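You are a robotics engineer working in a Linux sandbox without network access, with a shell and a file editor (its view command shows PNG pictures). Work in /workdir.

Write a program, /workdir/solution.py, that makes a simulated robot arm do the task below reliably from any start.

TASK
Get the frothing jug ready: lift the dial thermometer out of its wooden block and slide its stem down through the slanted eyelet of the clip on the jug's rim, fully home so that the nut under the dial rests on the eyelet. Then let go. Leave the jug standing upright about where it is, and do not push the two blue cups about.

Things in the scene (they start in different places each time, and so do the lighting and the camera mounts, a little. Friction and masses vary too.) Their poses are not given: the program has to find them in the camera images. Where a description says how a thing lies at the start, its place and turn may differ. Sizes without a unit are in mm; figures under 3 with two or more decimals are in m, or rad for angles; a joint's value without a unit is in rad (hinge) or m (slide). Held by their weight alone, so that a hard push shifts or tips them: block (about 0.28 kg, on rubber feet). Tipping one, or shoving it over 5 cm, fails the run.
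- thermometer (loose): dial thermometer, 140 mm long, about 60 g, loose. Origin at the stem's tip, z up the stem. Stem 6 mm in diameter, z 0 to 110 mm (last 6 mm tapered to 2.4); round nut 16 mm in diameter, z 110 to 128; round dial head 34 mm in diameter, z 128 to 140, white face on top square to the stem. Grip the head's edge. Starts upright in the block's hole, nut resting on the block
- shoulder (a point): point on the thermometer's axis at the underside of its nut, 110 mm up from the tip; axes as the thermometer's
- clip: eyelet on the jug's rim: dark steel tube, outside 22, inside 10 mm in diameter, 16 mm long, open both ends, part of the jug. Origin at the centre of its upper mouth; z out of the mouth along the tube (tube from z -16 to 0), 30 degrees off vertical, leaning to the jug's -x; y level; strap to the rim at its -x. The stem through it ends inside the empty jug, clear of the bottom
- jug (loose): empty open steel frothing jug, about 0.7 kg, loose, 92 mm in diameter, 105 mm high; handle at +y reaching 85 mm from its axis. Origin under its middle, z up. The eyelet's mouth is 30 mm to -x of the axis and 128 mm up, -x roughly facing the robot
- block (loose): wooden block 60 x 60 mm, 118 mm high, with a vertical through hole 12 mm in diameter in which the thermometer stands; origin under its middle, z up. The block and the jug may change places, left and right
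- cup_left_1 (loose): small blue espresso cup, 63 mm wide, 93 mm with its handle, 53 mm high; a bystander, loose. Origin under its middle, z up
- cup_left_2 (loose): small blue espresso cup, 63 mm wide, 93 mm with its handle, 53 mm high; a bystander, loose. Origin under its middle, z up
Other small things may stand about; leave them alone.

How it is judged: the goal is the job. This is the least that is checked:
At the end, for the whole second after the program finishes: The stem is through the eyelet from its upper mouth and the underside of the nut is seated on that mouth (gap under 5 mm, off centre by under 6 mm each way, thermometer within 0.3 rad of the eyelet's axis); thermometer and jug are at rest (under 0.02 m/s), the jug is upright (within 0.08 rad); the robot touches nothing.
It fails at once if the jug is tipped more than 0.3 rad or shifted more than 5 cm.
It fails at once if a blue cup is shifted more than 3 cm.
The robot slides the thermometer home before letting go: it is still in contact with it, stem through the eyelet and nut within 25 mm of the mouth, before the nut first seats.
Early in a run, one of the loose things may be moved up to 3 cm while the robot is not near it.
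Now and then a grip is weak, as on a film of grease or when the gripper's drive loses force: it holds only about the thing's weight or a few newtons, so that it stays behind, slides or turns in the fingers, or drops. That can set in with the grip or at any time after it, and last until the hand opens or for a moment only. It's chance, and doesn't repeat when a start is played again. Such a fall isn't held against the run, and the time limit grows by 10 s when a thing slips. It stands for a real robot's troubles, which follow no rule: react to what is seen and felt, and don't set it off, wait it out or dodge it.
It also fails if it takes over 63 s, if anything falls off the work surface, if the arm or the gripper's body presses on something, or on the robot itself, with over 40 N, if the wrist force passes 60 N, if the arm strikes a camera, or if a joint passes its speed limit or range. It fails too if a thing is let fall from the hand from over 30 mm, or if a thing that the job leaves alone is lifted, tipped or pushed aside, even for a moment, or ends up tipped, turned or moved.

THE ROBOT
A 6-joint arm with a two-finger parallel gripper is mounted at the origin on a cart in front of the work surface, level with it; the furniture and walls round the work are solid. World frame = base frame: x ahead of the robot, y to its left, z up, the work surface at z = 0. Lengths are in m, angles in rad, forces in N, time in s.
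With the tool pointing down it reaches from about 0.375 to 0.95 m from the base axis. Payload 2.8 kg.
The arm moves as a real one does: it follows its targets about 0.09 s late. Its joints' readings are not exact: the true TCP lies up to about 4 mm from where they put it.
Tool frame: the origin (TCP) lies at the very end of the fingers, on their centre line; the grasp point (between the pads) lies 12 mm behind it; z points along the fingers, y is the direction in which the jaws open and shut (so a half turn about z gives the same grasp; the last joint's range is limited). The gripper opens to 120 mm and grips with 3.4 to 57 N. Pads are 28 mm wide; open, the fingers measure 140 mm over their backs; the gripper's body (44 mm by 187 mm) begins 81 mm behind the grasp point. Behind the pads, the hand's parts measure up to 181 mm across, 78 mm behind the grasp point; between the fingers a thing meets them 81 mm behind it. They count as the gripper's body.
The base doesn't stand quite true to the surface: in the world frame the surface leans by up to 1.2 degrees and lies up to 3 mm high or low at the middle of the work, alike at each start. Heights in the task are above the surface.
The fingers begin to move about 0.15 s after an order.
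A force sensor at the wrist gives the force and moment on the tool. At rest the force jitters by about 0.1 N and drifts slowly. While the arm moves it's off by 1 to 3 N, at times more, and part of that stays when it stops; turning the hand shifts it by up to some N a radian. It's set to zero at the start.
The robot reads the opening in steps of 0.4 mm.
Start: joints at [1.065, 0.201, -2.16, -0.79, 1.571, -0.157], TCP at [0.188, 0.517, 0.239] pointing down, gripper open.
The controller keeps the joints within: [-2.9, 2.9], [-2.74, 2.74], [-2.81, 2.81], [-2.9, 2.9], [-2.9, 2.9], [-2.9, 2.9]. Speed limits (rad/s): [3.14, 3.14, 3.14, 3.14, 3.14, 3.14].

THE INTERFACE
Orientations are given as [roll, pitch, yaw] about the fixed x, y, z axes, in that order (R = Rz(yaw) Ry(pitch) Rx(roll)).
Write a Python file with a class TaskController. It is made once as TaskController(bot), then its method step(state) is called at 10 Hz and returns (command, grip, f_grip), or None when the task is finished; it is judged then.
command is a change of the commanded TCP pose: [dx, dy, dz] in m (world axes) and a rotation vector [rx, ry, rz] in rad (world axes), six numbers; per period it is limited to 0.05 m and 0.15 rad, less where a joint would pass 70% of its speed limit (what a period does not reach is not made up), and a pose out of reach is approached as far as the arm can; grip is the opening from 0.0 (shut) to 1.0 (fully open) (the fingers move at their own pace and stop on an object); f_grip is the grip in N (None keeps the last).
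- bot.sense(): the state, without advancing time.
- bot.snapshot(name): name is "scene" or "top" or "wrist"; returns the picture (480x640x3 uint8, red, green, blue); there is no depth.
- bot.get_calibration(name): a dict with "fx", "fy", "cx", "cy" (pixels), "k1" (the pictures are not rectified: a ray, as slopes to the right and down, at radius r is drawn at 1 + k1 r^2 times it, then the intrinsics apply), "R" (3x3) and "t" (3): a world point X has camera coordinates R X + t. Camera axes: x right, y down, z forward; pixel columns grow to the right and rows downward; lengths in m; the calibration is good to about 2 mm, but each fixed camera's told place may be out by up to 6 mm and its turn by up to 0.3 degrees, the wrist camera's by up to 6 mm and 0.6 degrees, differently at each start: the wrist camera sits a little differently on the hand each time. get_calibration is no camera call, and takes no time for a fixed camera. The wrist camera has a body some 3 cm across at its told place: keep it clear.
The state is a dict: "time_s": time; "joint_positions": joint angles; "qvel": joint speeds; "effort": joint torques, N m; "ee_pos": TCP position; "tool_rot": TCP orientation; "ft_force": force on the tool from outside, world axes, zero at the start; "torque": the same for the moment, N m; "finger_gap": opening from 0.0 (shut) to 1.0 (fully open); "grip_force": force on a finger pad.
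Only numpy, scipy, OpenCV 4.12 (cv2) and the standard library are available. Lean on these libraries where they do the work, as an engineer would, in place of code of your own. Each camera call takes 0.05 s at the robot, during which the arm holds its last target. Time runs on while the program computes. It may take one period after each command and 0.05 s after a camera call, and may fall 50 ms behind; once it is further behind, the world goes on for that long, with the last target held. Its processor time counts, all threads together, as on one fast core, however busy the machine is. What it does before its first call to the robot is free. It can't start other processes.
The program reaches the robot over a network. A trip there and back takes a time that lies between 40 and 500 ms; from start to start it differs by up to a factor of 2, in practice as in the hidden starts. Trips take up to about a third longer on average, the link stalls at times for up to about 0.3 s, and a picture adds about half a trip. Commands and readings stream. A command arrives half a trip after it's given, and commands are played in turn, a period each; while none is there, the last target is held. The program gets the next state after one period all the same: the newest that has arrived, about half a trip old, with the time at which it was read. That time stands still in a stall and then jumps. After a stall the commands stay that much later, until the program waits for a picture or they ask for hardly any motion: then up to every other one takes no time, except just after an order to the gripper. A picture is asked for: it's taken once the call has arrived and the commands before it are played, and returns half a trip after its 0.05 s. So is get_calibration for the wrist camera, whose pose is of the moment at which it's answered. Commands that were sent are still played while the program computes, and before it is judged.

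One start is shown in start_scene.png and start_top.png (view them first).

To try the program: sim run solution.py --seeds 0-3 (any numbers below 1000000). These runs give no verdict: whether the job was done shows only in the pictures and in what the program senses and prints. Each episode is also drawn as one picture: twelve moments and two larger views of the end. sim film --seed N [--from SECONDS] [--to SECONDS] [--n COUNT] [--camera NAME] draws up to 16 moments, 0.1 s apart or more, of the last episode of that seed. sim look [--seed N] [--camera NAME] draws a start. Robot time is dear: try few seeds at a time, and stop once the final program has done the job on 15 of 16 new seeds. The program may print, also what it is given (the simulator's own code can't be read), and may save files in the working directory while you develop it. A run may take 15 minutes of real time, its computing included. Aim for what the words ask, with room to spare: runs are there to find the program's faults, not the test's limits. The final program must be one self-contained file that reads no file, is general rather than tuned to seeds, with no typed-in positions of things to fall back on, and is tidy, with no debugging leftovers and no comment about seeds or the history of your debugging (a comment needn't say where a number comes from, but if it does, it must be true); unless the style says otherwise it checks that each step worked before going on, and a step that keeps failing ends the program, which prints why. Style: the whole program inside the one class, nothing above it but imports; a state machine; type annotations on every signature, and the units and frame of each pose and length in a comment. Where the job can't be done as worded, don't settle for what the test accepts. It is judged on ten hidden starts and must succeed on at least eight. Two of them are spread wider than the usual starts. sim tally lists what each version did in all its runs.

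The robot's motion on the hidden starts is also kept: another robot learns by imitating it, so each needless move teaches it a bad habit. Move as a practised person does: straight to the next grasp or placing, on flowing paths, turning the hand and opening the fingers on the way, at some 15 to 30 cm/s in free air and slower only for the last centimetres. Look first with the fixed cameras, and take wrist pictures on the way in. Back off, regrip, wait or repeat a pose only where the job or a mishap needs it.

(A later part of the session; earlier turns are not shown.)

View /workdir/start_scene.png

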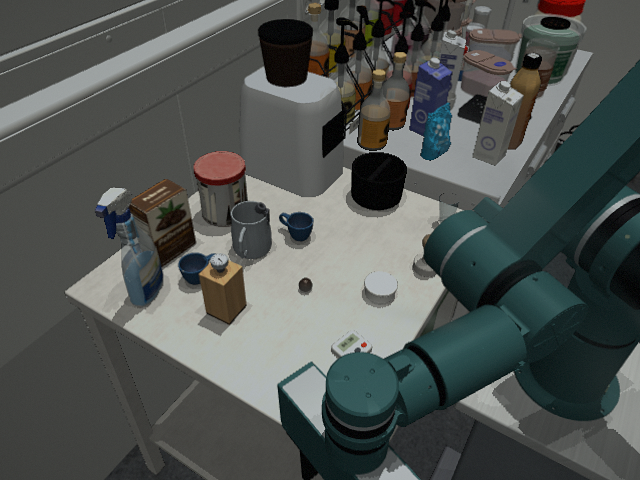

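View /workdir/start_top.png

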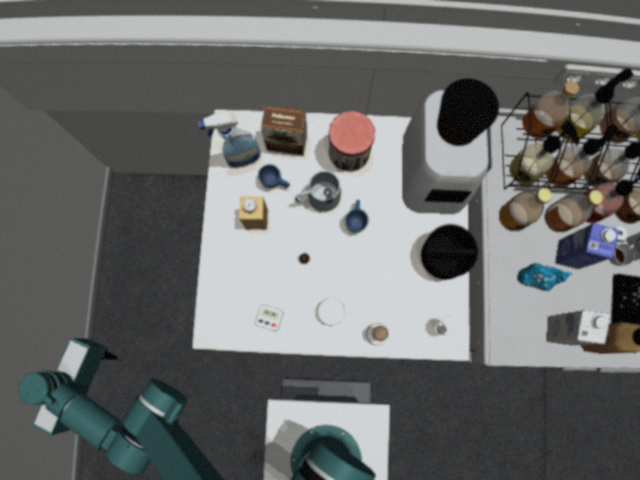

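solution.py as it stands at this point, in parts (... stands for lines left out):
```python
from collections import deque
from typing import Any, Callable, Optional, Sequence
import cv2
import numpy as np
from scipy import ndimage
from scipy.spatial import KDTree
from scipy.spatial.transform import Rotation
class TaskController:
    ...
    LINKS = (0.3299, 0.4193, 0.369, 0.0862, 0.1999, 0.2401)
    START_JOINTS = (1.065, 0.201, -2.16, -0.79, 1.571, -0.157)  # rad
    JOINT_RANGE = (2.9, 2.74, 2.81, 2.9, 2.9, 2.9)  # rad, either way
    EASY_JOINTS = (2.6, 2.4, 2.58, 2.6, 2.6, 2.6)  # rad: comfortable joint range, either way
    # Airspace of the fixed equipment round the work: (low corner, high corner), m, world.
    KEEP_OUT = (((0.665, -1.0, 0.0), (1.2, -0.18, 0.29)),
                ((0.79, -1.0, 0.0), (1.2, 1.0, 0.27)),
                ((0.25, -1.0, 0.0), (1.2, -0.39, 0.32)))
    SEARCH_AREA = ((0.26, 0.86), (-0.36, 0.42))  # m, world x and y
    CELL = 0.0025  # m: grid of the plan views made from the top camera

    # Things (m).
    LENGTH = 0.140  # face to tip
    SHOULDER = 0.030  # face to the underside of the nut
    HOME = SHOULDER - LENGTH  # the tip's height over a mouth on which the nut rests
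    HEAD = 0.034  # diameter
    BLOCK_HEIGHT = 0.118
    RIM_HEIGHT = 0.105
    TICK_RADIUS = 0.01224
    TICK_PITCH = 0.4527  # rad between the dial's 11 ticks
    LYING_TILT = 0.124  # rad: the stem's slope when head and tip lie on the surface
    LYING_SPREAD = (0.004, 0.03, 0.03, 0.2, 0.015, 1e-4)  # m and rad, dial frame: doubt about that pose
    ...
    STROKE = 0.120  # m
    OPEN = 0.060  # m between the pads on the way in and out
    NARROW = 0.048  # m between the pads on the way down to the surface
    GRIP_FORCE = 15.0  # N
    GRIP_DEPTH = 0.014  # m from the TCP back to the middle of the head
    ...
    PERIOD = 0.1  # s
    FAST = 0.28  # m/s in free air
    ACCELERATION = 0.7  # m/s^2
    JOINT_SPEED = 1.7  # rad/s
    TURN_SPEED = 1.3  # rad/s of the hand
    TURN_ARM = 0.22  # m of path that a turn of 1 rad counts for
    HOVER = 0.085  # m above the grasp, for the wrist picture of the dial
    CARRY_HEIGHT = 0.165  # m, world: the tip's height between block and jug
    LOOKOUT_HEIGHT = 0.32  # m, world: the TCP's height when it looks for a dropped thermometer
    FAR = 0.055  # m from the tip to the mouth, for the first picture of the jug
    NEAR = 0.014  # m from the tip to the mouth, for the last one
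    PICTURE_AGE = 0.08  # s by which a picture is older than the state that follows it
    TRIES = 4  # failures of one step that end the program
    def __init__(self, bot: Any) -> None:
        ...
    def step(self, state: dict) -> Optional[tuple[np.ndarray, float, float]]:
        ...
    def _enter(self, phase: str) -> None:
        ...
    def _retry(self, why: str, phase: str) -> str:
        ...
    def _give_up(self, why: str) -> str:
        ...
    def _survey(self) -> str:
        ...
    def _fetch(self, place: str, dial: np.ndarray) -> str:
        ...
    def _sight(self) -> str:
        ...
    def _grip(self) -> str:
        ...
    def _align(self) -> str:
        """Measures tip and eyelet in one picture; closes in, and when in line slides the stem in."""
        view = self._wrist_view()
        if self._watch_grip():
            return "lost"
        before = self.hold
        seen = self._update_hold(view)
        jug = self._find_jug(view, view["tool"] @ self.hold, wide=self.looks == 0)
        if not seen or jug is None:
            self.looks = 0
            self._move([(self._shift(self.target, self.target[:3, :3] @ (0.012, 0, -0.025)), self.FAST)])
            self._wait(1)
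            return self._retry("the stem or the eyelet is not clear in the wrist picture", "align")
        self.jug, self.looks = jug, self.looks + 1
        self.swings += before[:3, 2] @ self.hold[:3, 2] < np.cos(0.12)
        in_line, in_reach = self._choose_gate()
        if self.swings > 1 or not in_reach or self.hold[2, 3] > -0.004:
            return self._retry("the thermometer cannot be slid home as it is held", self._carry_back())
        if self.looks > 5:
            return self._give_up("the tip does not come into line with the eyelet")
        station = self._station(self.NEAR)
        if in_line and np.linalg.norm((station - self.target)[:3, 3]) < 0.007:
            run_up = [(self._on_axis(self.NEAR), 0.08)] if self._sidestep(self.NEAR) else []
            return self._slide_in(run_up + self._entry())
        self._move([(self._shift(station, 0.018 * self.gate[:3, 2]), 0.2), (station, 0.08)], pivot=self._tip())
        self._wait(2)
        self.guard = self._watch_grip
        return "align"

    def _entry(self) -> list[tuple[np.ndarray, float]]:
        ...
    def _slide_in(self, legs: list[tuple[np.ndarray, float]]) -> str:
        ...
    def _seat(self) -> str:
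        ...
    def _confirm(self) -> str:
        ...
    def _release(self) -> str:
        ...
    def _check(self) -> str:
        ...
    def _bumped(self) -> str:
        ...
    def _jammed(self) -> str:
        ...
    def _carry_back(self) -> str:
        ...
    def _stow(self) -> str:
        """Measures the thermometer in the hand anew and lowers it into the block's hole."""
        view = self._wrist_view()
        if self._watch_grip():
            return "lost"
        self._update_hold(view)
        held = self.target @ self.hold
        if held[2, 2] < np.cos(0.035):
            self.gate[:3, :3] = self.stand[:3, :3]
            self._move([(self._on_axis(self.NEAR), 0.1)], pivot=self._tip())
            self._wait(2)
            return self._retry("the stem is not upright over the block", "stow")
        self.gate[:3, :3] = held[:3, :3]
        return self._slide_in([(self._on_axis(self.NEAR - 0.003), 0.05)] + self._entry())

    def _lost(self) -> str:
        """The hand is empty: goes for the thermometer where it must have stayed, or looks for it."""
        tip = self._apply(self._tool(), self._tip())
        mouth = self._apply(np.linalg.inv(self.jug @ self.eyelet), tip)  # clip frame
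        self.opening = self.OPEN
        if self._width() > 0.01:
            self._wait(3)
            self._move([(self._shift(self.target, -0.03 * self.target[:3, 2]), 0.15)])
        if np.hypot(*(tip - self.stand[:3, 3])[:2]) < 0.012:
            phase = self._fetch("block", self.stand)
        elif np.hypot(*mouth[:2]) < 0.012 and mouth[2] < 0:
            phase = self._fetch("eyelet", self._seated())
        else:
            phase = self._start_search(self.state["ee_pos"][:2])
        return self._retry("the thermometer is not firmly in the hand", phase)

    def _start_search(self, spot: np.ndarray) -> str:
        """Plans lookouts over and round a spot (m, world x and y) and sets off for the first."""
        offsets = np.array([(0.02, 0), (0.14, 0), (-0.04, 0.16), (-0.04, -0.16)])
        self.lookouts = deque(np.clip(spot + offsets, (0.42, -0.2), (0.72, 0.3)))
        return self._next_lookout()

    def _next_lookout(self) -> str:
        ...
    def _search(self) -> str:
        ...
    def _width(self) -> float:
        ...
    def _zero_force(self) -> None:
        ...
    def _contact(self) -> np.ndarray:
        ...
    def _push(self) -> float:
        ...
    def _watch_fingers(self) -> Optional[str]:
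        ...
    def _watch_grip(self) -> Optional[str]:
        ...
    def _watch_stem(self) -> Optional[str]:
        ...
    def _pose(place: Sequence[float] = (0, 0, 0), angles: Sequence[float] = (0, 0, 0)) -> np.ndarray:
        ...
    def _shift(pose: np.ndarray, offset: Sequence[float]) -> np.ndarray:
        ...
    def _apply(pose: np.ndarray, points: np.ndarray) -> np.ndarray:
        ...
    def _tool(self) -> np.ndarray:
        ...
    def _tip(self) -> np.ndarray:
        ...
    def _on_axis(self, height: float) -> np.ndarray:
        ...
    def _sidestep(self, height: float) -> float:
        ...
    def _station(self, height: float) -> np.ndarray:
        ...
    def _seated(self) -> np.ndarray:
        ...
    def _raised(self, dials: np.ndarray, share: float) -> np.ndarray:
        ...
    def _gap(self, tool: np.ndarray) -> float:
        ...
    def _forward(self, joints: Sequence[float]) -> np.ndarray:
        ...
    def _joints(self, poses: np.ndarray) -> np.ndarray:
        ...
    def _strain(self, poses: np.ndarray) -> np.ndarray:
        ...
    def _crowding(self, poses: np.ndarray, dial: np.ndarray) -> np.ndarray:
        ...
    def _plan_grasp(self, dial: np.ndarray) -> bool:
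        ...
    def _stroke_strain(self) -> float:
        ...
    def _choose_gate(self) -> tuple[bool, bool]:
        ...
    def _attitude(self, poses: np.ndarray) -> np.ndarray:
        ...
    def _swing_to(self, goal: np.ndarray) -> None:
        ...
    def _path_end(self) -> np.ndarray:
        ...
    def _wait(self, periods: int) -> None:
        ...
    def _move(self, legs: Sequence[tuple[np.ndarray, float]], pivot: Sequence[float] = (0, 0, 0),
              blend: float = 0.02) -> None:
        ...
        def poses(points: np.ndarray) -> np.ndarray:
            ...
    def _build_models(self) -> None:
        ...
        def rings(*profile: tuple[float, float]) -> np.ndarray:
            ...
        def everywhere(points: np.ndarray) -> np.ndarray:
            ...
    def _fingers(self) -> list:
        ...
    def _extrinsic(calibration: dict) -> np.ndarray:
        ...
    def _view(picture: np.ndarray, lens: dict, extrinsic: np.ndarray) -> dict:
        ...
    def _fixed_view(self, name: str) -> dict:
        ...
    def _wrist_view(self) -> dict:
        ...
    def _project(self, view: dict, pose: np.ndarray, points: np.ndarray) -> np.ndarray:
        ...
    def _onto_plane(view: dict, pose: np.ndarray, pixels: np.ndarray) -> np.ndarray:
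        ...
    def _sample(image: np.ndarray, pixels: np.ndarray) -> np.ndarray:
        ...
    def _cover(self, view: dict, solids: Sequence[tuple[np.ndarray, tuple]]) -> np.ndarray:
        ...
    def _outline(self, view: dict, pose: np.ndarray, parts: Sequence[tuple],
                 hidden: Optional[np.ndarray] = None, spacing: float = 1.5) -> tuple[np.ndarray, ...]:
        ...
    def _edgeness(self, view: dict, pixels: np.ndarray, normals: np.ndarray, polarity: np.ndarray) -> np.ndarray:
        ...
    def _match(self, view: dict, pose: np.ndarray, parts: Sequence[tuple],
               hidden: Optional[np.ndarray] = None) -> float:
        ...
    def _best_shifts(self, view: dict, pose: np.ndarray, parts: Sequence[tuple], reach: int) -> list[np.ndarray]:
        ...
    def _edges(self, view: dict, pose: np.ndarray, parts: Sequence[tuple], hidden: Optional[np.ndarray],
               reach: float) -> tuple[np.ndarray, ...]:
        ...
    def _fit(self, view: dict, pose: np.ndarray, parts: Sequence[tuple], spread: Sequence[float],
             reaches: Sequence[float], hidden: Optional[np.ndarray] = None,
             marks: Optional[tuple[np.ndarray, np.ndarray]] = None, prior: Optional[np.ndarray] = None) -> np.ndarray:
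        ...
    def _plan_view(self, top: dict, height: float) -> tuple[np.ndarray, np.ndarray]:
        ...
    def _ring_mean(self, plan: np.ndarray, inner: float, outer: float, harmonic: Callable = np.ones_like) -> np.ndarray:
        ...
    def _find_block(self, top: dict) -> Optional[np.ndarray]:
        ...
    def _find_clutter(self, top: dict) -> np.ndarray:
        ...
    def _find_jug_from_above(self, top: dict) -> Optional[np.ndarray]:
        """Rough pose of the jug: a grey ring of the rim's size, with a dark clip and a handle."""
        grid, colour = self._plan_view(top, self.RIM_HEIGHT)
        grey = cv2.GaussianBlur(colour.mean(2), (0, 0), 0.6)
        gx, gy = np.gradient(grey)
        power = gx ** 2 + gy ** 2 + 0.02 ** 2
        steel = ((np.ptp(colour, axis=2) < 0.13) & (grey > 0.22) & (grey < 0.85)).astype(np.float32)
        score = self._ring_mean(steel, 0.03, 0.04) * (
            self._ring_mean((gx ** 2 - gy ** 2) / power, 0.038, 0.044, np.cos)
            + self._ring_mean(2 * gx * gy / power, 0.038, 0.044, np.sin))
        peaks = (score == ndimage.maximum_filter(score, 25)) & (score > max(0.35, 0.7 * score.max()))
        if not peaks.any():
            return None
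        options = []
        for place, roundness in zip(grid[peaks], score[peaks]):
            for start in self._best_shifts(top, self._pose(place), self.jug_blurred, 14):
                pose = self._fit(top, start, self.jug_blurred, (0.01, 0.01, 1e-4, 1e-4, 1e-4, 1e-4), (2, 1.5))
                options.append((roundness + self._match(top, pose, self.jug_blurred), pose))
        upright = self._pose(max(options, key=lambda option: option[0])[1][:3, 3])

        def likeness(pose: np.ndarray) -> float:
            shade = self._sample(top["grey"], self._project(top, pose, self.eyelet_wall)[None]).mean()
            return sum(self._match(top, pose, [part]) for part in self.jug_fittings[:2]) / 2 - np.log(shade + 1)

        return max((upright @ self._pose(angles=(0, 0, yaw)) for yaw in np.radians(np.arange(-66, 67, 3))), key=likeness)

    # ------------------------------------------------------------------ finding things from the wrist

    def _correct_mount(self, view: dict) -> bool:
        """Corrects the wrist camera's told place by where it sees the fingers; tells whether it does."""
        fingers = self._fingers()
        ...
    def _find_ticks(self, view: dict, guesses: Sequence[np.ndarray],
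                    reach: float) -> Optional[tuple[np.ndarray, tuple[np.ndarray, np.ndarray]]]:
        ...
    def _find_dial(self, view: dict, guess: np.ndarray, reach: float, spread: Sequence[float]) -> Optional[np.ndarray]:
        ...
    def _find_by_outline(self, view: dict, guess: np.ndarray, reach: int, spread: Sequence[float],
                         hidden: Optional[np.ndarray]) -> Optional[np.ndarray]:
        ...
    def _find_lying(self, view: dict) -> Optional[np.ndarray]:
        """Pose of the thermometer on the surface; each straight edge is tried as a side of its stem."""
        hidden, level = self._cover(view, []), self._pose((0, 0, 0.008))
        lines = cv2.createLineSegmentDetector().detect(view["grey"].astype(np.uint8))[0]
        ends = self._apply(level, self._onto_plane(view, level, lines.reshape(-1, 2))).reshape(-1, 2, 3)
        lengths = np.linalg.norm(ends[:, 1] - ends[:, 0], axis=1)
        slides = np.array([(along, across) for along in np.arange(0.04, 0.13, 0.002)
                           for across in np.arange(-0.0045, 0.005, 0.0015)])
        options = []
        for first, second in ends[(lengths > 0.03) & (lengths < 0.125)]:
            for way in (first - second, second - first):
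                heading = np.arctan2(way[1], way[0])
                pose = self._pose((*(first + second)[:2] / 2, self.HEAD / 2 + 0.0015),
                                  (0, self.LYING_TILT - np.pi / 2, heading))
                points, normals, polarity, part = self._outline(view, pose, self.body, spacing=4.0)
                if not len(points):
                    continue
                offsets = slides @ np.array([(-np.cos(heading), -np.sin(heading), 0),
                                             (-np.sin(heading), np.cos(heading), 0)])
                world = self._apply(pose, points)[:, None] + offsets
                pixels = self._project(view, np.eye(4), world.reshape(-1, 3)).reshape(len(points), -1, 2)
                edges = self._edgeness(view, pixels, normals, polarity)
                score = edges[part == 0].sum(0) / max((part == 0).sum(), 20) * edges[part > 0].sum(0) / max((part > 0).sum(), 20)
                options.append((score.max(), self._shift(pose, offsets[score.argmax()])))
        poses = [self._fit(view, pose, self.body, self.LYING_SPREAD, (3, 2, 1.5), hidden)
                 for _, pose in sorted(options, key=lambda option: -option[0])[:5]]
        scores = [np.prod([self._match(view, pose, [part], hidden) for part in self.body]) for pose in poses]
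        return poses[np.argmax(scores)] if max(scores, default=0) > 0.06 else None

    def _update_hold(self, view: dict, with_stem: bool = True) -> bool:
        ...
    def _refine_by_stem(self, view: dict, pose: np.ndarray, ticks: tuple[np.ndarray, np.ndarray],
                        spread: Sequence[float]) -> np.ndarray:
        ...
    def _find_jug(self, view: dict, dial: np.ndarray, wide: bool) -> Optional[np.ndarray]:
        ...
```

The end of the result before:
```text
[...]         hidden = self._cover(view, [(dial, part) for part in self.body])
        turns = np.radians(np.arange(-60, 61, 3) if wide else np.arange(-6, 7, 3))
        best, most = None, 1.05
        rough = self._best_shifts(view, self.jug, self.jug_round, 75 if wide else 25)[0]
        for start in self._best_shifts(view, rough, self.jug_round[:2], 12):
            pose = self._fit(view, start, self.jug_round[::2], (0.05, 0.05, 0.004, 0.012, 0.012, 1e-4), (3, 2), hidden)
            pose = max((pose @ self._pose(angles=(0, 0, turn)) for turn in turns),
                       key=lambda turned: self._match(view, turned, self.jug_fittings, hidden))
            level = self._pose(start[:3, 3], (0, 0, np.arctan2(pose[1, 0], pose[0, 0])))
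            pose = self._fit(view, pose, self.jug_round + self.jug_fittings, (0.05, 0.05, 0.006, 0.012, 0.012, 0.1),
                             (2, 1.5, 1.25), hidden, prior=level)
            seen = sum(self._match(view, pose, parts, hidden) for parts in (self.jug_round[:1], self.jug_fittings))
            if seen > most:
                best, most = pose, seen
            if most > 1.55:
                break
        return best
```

```bash
cd /workdir && python3 - <<'E'
s=open('solution.py').read()
def rep(a,b):
    global s
    assert s.count(a)==1,(s.count(a),a)
    s=s.replace(a,b)
rep('''        return max((upright @ self._pose(angles=(0, 0, yaw)) for yaw in np.radians(np.arange(-66, 67, 3))), key=likeness)
''','''        yaws = np.radians(np.arange(-66, 67, 3))
        return max((upright @ self._pose(angles=(0, 0, yaw)) for yaw in yaws), key=likeness)
''')
rep('''                score = edges[part == 0].sum(0) / max((part == 0).sum(), 20) * edges[part > 0].sum(0) / max((part > 0).sum(), 20)
''','''                score = np.prod([edges[some].sum(0) / max(some.sum(), 20) for some in (part == 0, part > 0)], axis=0)
''')
rep('''"""The hand is empty: goes for the thermometer where it must have stayed, or looks for it."""''',
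    '''"""The grip has failed: goes for the thermometer where it must have stayed, or looks for it."""''')
rep('''np.clip(spot + offsets, (0.42, -0.2), (0.72, 0.3)))''','''np.clip(spot + offsets, *self.LOOKOUT_AREA))''')
rep('''    CELL = 0.0025 ''','''    LOOKOUT_AREA = ((0.42, -0.2), (0.72, 0.3))  # m, world x and y: low and high corner for the TCP in a search
    CELL = 0.0025 ''')
rep('''    SEARCH_AREA = ((0.26, 0.86), (-0.36, 0.42))  # m, world x and y
''','''    SEARCH_AREA = ((0.26, 0.86), (-0.36, 0.42))  # m: the ranges of world x and y that are searched from above
''')
rep('''        self._update_hold(view)
        held = self.target @ self.hold
        if held[2, 2] < np.cos(0.035):
''','''        seen = self._update_hold(view)
        held = self.target @ self.hold
        if not seen or held[2, 2] < np.cos(0.035):
''')
rep('"the stem is not upright over the block"','"the stem is not seen upright over the block"')
open('solution.py','w').write(s)
E
awk 'length>120{print FILENAME": "FNR}' solution.py; python3 -m pyflakes solution.py; sed -n 803,878p solution.py; cat inj.py; cat mkdev.py
```

```bash
cd /workdir && sim tally; sim --help; cat summ.py
```

```text
            points = (1 - share) * corners[loop[side]] + share * corners[loop[side + 1]]
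            spots = pixels[loop[side]] + share * sides[side]
            keep = is_edge(points) & (spots > 3).all(1) & (spots + 4 < view["grey"].shape[::-1]).all(1)
            if hidden is not None:
                keep &= self._sample(hidden, spots[None])[0] == 0
            normals = sides[side][:, ::-1] * (1, -1) / lengths[side, None]
            found.append((points[keep], normals[keep], np.full(keep.sum(), polarity), np.full(keep.sum(), number)))
        return tuple(np.concatenate(column) for column in zip(*found))

    def _edgeness(self, view: dict, pixels: np.ndarray, normals: np.ndarray, polarity: np.ndarray) -> np.ndarray:
        """How well (0 to 1) the picture shows each outline point's edge, for a row of pixels per point."""
        slope = self._sample(view["slope"], pixels)
        across = (slope * normals[:, None]).sum(2)
        across = np.where(across * polarity[:, None] < 0, 0, across)
        return (across ** 2 / ((slope ** 2).sum(2) + 2.0 ** 2)) ** 2

    def _match(self, view: dict, pose: np.ndarray, parts: Sequence[tuple],
               hidden: Optional[np.ndarray] = None) -> float:
        """Share (0 to 1) of the parts' outlines that the picture shows."""
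        points, normals, polarity, _ = self._outline(view, pose, parts, hidden)
        if not len(points):
            return 0.0
        return float(self._edgeness(view, self._project(view, pose, points)[:, None], normals, polarity).mean())

    def _best_shifts(self, view: dict, pose: np.ndarray, parts: Sequence[tuple], reach: int) -> list[np.ndarray]:
        """The pose, moved level by up to reach (pixels) to lay the parts on edges: a few ways, best first."""
        points, normals, _, _ = self._outline(view, pose, parts)
        if not len(points):
            return [pose]
        pixels = np.rint(self._project(view, pose, points)).astype(int)
        low, size = pixels.min(0), np.ptp(pixels, axis=0) + 1
        template = np.zeros((size[1], size[0], 2), np.float32)
        template[tuple((pixels - low).T[::-1])] = np.c_[normals[:, 0] ** 2 - normals[:, 1] ** 2, 2 * normals.prod(1)]
        window = np.dstack(np.meshgrid(*(np.arange(low[i] - reach, low[i] + size[i] + reach) for i in (0, 1))))
        gx, gy = cv2.split(self._sample(view["slope"], window))
        field = cv2.merge([gx ** 2 - gy ** 2, 2 * gx * gy]) / (gx ** 2 + gy ** 2 + 4.0 ** 2)[..., None]
        score = cv2.matchTemplate(field, template, cv2.TM_CCORR)
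        peaks = np.argwhere(score == cv2.dilate(score, np.ones((5, 5))))
        shifts = peaks[np.argsort(-score[tuple(peaks.T)])[:4], ::-1] - reach
        level = self._pose(pose[:3, 3])
        offsets = self._onto_plane(view, level, self._project(view, level, np.zeros((1, 3))) + shifts)
        return [self._shift(pose, offset) for offset in offsets]

    def _edges(self, view: dict, pose: np.ndarray, parts: Sequence[tuple], hidden: Optional[np.ndarray],
               reach: float) -> tuple[np.ndarray, ...]:
        """Outline points (m, own frame), their normals, the way (pixels, up to reach) along each normal
        to the picture's edge, and the weight (1/pixel^2) of that finding."""
        points, normals, polarity, _ = self._outline(view, pose, parts, hidden)
        if not len(points):
            return points, normals, np.zeros(0), np.zeros(0)
        offsets = np.arange(-reach - 0.25, reach + 0.3, 0.25)
        pixels = self._project(view, pose, points)[:, None] + offsets[:, None] * normals[:, None]
        across = (self._sample(view["slope"], pixels) * normals[:, None]).sum(2)
        across = np.where(polarity[:, None] == 0, np.abs(across), across * polarity[:, None])
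        across = ndimage.gaussian_filter1d(across, 1.5, axis=1, mode="nearest")
        peak = (across[:, 1:-1] >= across[:, :-2]) & (across[:, 1:-1] > across[:, 2:])
        merit = peak * self._edgeness(view, pixels, normals, polarity)[:, 1:-1]
        rows, best = np.arange(len(points)), (merit * np.exp(-0.5 * (offsets[1:-1] / reach) ** 2)).argmax(1)
        before, at, after = (across[rows, best + k] for k in range(3))
        error = offsets[best + 1] + 0.125 * np.clip((after - before) / (2 * at - before - after + 1e-6), -1, 1)
        return points, normals, error, merit[rows, best] / 0.8 ** 2

    def _fit(self, view: dict, pose: np.ndarray, parts: Sequence[tuple], spread: Sequence[float],
             reaches: Sequence[float], hidden: Optional[np.ndarray] = None,
             marks: Optional[tuple[np.ndarray, np.ndarray]] = None, prior: Optional[np.ndarray] = None) -> np.ndarray:
        """Refines a pose until the parts' outlines lie on edges and marks (points, pixels) coincide.

        Each round looks for edges within its reach (pixels). The spread says how far the pose may be
        from the prior: three lengths (m) and three angles (rad), in the thing's own frame.
        """
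        prior = pose if prior is None else prior
        nudges = [self._pose(nudge[:3], nudge[3:]) for nudge in 1e-5 * np.eye(6)]
        for reach in reaches:
            points, normals, error, weight = self._edges(view, pose, parts, hidden, reach)
            if marks is not None:
                axes = np.tile(np.eye(2), (len(marks[0]), 1))

_Dev=TaskController
class TaskController(_Dev):
    """Test harness: one injected fault per run, taken in turn from a list."""
    n=0;when=None;done=False
    def __init__(s,bot):
        super().__init__(bot)
        for i,m in enumerate(MODES):
            try: _os.mkdir('d/lock%d'%i); s.mode=m; break
            except FileExistsError: pass
        print('MODE',s.mode)
    def _find_jug(s,view,dial,wide):
        j=super()._find_jug(view,dial,wide)
        if s.mode=='jam' and not s.failures and j is not None: j=s._shift(j,(0,.0075,0))
        return j
    def _align(s):
        if s.mode=='stow' and not s.done and s.looks==1: s.swings=2; s.done=True
        return super()._align()
    def step(s,st):
        r=super().step(st)
        if r is None: return r
        if s.when is None and s.mode=='behind' and s.phase=='align': s.when=5
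        if s.when is None and s.mode=='slide' and s.phase=='seat': s.when=13
        if s.when is not None:
            s.n+=1
            if s.when<=s.n<s.when+3: return r[0],0.33,r[2]
        return r
MODES=['behind','slide','stow','jam']
import sys
s=open('solution.py').read()
s+='''

import pickle, time as _t, os as _os
_Base=TaskController
class _Bot:
    def __init__(s,b,log): s.b=b; s.log=log
    def sense(s): return s.b.sense()
    def get_calibration(s,n):
        c=s.b.get_calibration(n); s.log['cal'][n]=c; return c
    def snapshot(s,n):
        im=s.b.snapshot(n); o=s.o
        s.log['pics'].append(dict(n=n,im=im,s=s.b.sense(),phase=o.phase,pre={k:(v.copy() if hasattr(v,'copy') else v) for k,v in vars(o).items() if k in('mount','hold','jug','dial','lens','target','mount_checked','stand','gate','place','looks','clutter')})); return im
class TaskController(_Base):
    def __init__(s,bot):
        s.log=dict(cal={},pics=[],steps=[]); b=_Bot(bot,s.log); b.o=s; super().__init__(b); s.name='runs/%d.pkl'%(_t.time()*100); s.last=None
    def step(s,st):
        t=_t.process_time()
        try: r=super().step(st)
        except Exception:
            import traceback; traceback.print_exc(); r=None
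        s.log['steps'].append(dict(s=st,phase=s.phase,target=s.target,hold=s.hold.copy(),jug=s.jug.copy(),gate=s.gate.copy(),dial=s.dial.copy(),open=s.opening,cpu=_t.process_time()-t,n=len(s.path)))
        if r is None or (getattr(s,'when',None) and len(s.log['steps'])%10==0): pickle.dump(s.log,open(s.name,'wb'))
        if r is None: print('LOG',s.name,round(st['time_s'],1))
        return r
'''
if len(sys.argv)>1: s+=open(sys.argv[1]).read()
open('dev.py','w').write(s)
```

```text
version 1, probe.py: 1 runs, on seeds 0; peak wrist force 1 N, highest fall 0 mm, largest shift of a thing to be left alone 0 mm
version 2, ex1.py: 1 runs, on seeds 0; peak wrist force 4 N, highest fall 0 mm, largest shift of a thing to be left alone 0 mm
version 3, dev.py: 4 runs, on seeds 1-4; peak wrist force 23 N, highest fall 0 mm, largest shift of a thing to be left alone 8 mm
version 4, dev.py: 8 runs, on seeds 10-17; peak wrist force 8 N, highest fall 0 mm, largest shift of a thing to be left alone 36 mm
version 5, dev.py: 4 runs, on seeds 20-23; peak wrist force 62 N, highest fall 144 mm, largest shift of a thing to be left alone 62 mm
version 6, dev.py: 6 runs, on seeds 24-29; peak wrist force 13 N, highest fall 1102 mm, largest shift of a thing to be left alone 4 mm
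version 7, dev.py: 4 runs, on seeds 30-33; peak wrist force 11 N, highest fall 32 mm, largest shift of a thing to be left alone 18 mm
The program as it stands hasn't run.
usage: sim [-h] {run,look,film,tally} ...

positional arguments:
  {run,look,film,tally}

options:
  -h, --help            show this help message and exit
from view import *
c=T(None)
for f in sys.argv[1:]:
    G=load(f);S=G['steps'];lat=[];push=[];lift=[]
    for r in S:
        c.state=s=r['s'];c.hold=r['hold'];c.gate=r['gate'];D=np.linalg.inv(c.gate)@c._tool()@c.hold;tip=c._apply(D,np.array([0,0,-.14]));at=tip-D[:3,2]*min(tip[2],0)/D[2,2];g=c._gap(c._tool())
        if r['phase'] in('seat','confirm','release'): lat.append([g,*at[:2],*(c.gate[:3,:3].T@s['ft_force'])])
        d=(c._tool()@c.hold)[:3,3]-r['dial'][:3,3]
        if r['phase']=='align' and .002<d[2]<.11 and np.hypot(*d[:2])<.02: u=r['dial'][:2,3]/np.hypot(*r['dial'][:2,3]);lift.append([d[:2]@u,d[1]*u[0]-d[0]*u[1]])
    L=np.array(lat);o=f[-9:]+' T %.1f'%S[-1]['s']['time_s']+' pics '+''.join(p['phase'][:2].title() for p in G['pics'])
    if len(lift): o+=' lift %s'%(np.array(lift)[np.abs(lift).argmax(0),[0,1]]*1e3).round(1)
    if len(L):
        e=L[(L[:,0]<.113)&(L[:,0]>.102)];m=L[(L[:,0]<=.102)&(L[:,0]>.005)];F=L[:,3:]-np.median(L[:,3:],0)
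        if len(e) and len(m): o+=' entry %.1f run %.1f Fway %.1f endgap %.1f Fseat %.1f'%(np.hypot(*e[:,1:3].T).max()*1e3,np.hypot(*m[:,1:3].T).max()*1e3,np.linalg.norm(F[L[:,0]>.005],axis=1).max(),L[:,0].min()*1e3,F[-8:,2].max())
    gf=[r['s']['grip_force'] for r in S if r['phase'] in('align','seat')];o+=' mingrip %.1f elbow %.2f'%(min(gf+[99]),min(r['s']['joint_positions'][2] for r in S))
    p=G['pics'][-1]
    if p['phase']=='check':
        v=setup(c,p);E=c.jug@c.eyelet;j0=c.jug;d=c._find_dial(v,c._seated(),.02,(.02,.02,.02,.2,.2,.1))
        if d is not None:
            j=c._find_jug(v,d,False)
            if j is not None: d=np.linalg.inv(j@c.eyelet)@d;o+=' | shoulder %s tilt %.2f jugmove %.1f'%((c._apply(d,np.array([0,0,-.03]))*1e3).round(1),np.arccos(d[2,2]),np.hypot(*(j-j0)[:2,3])*1e3)
    print(o)
```

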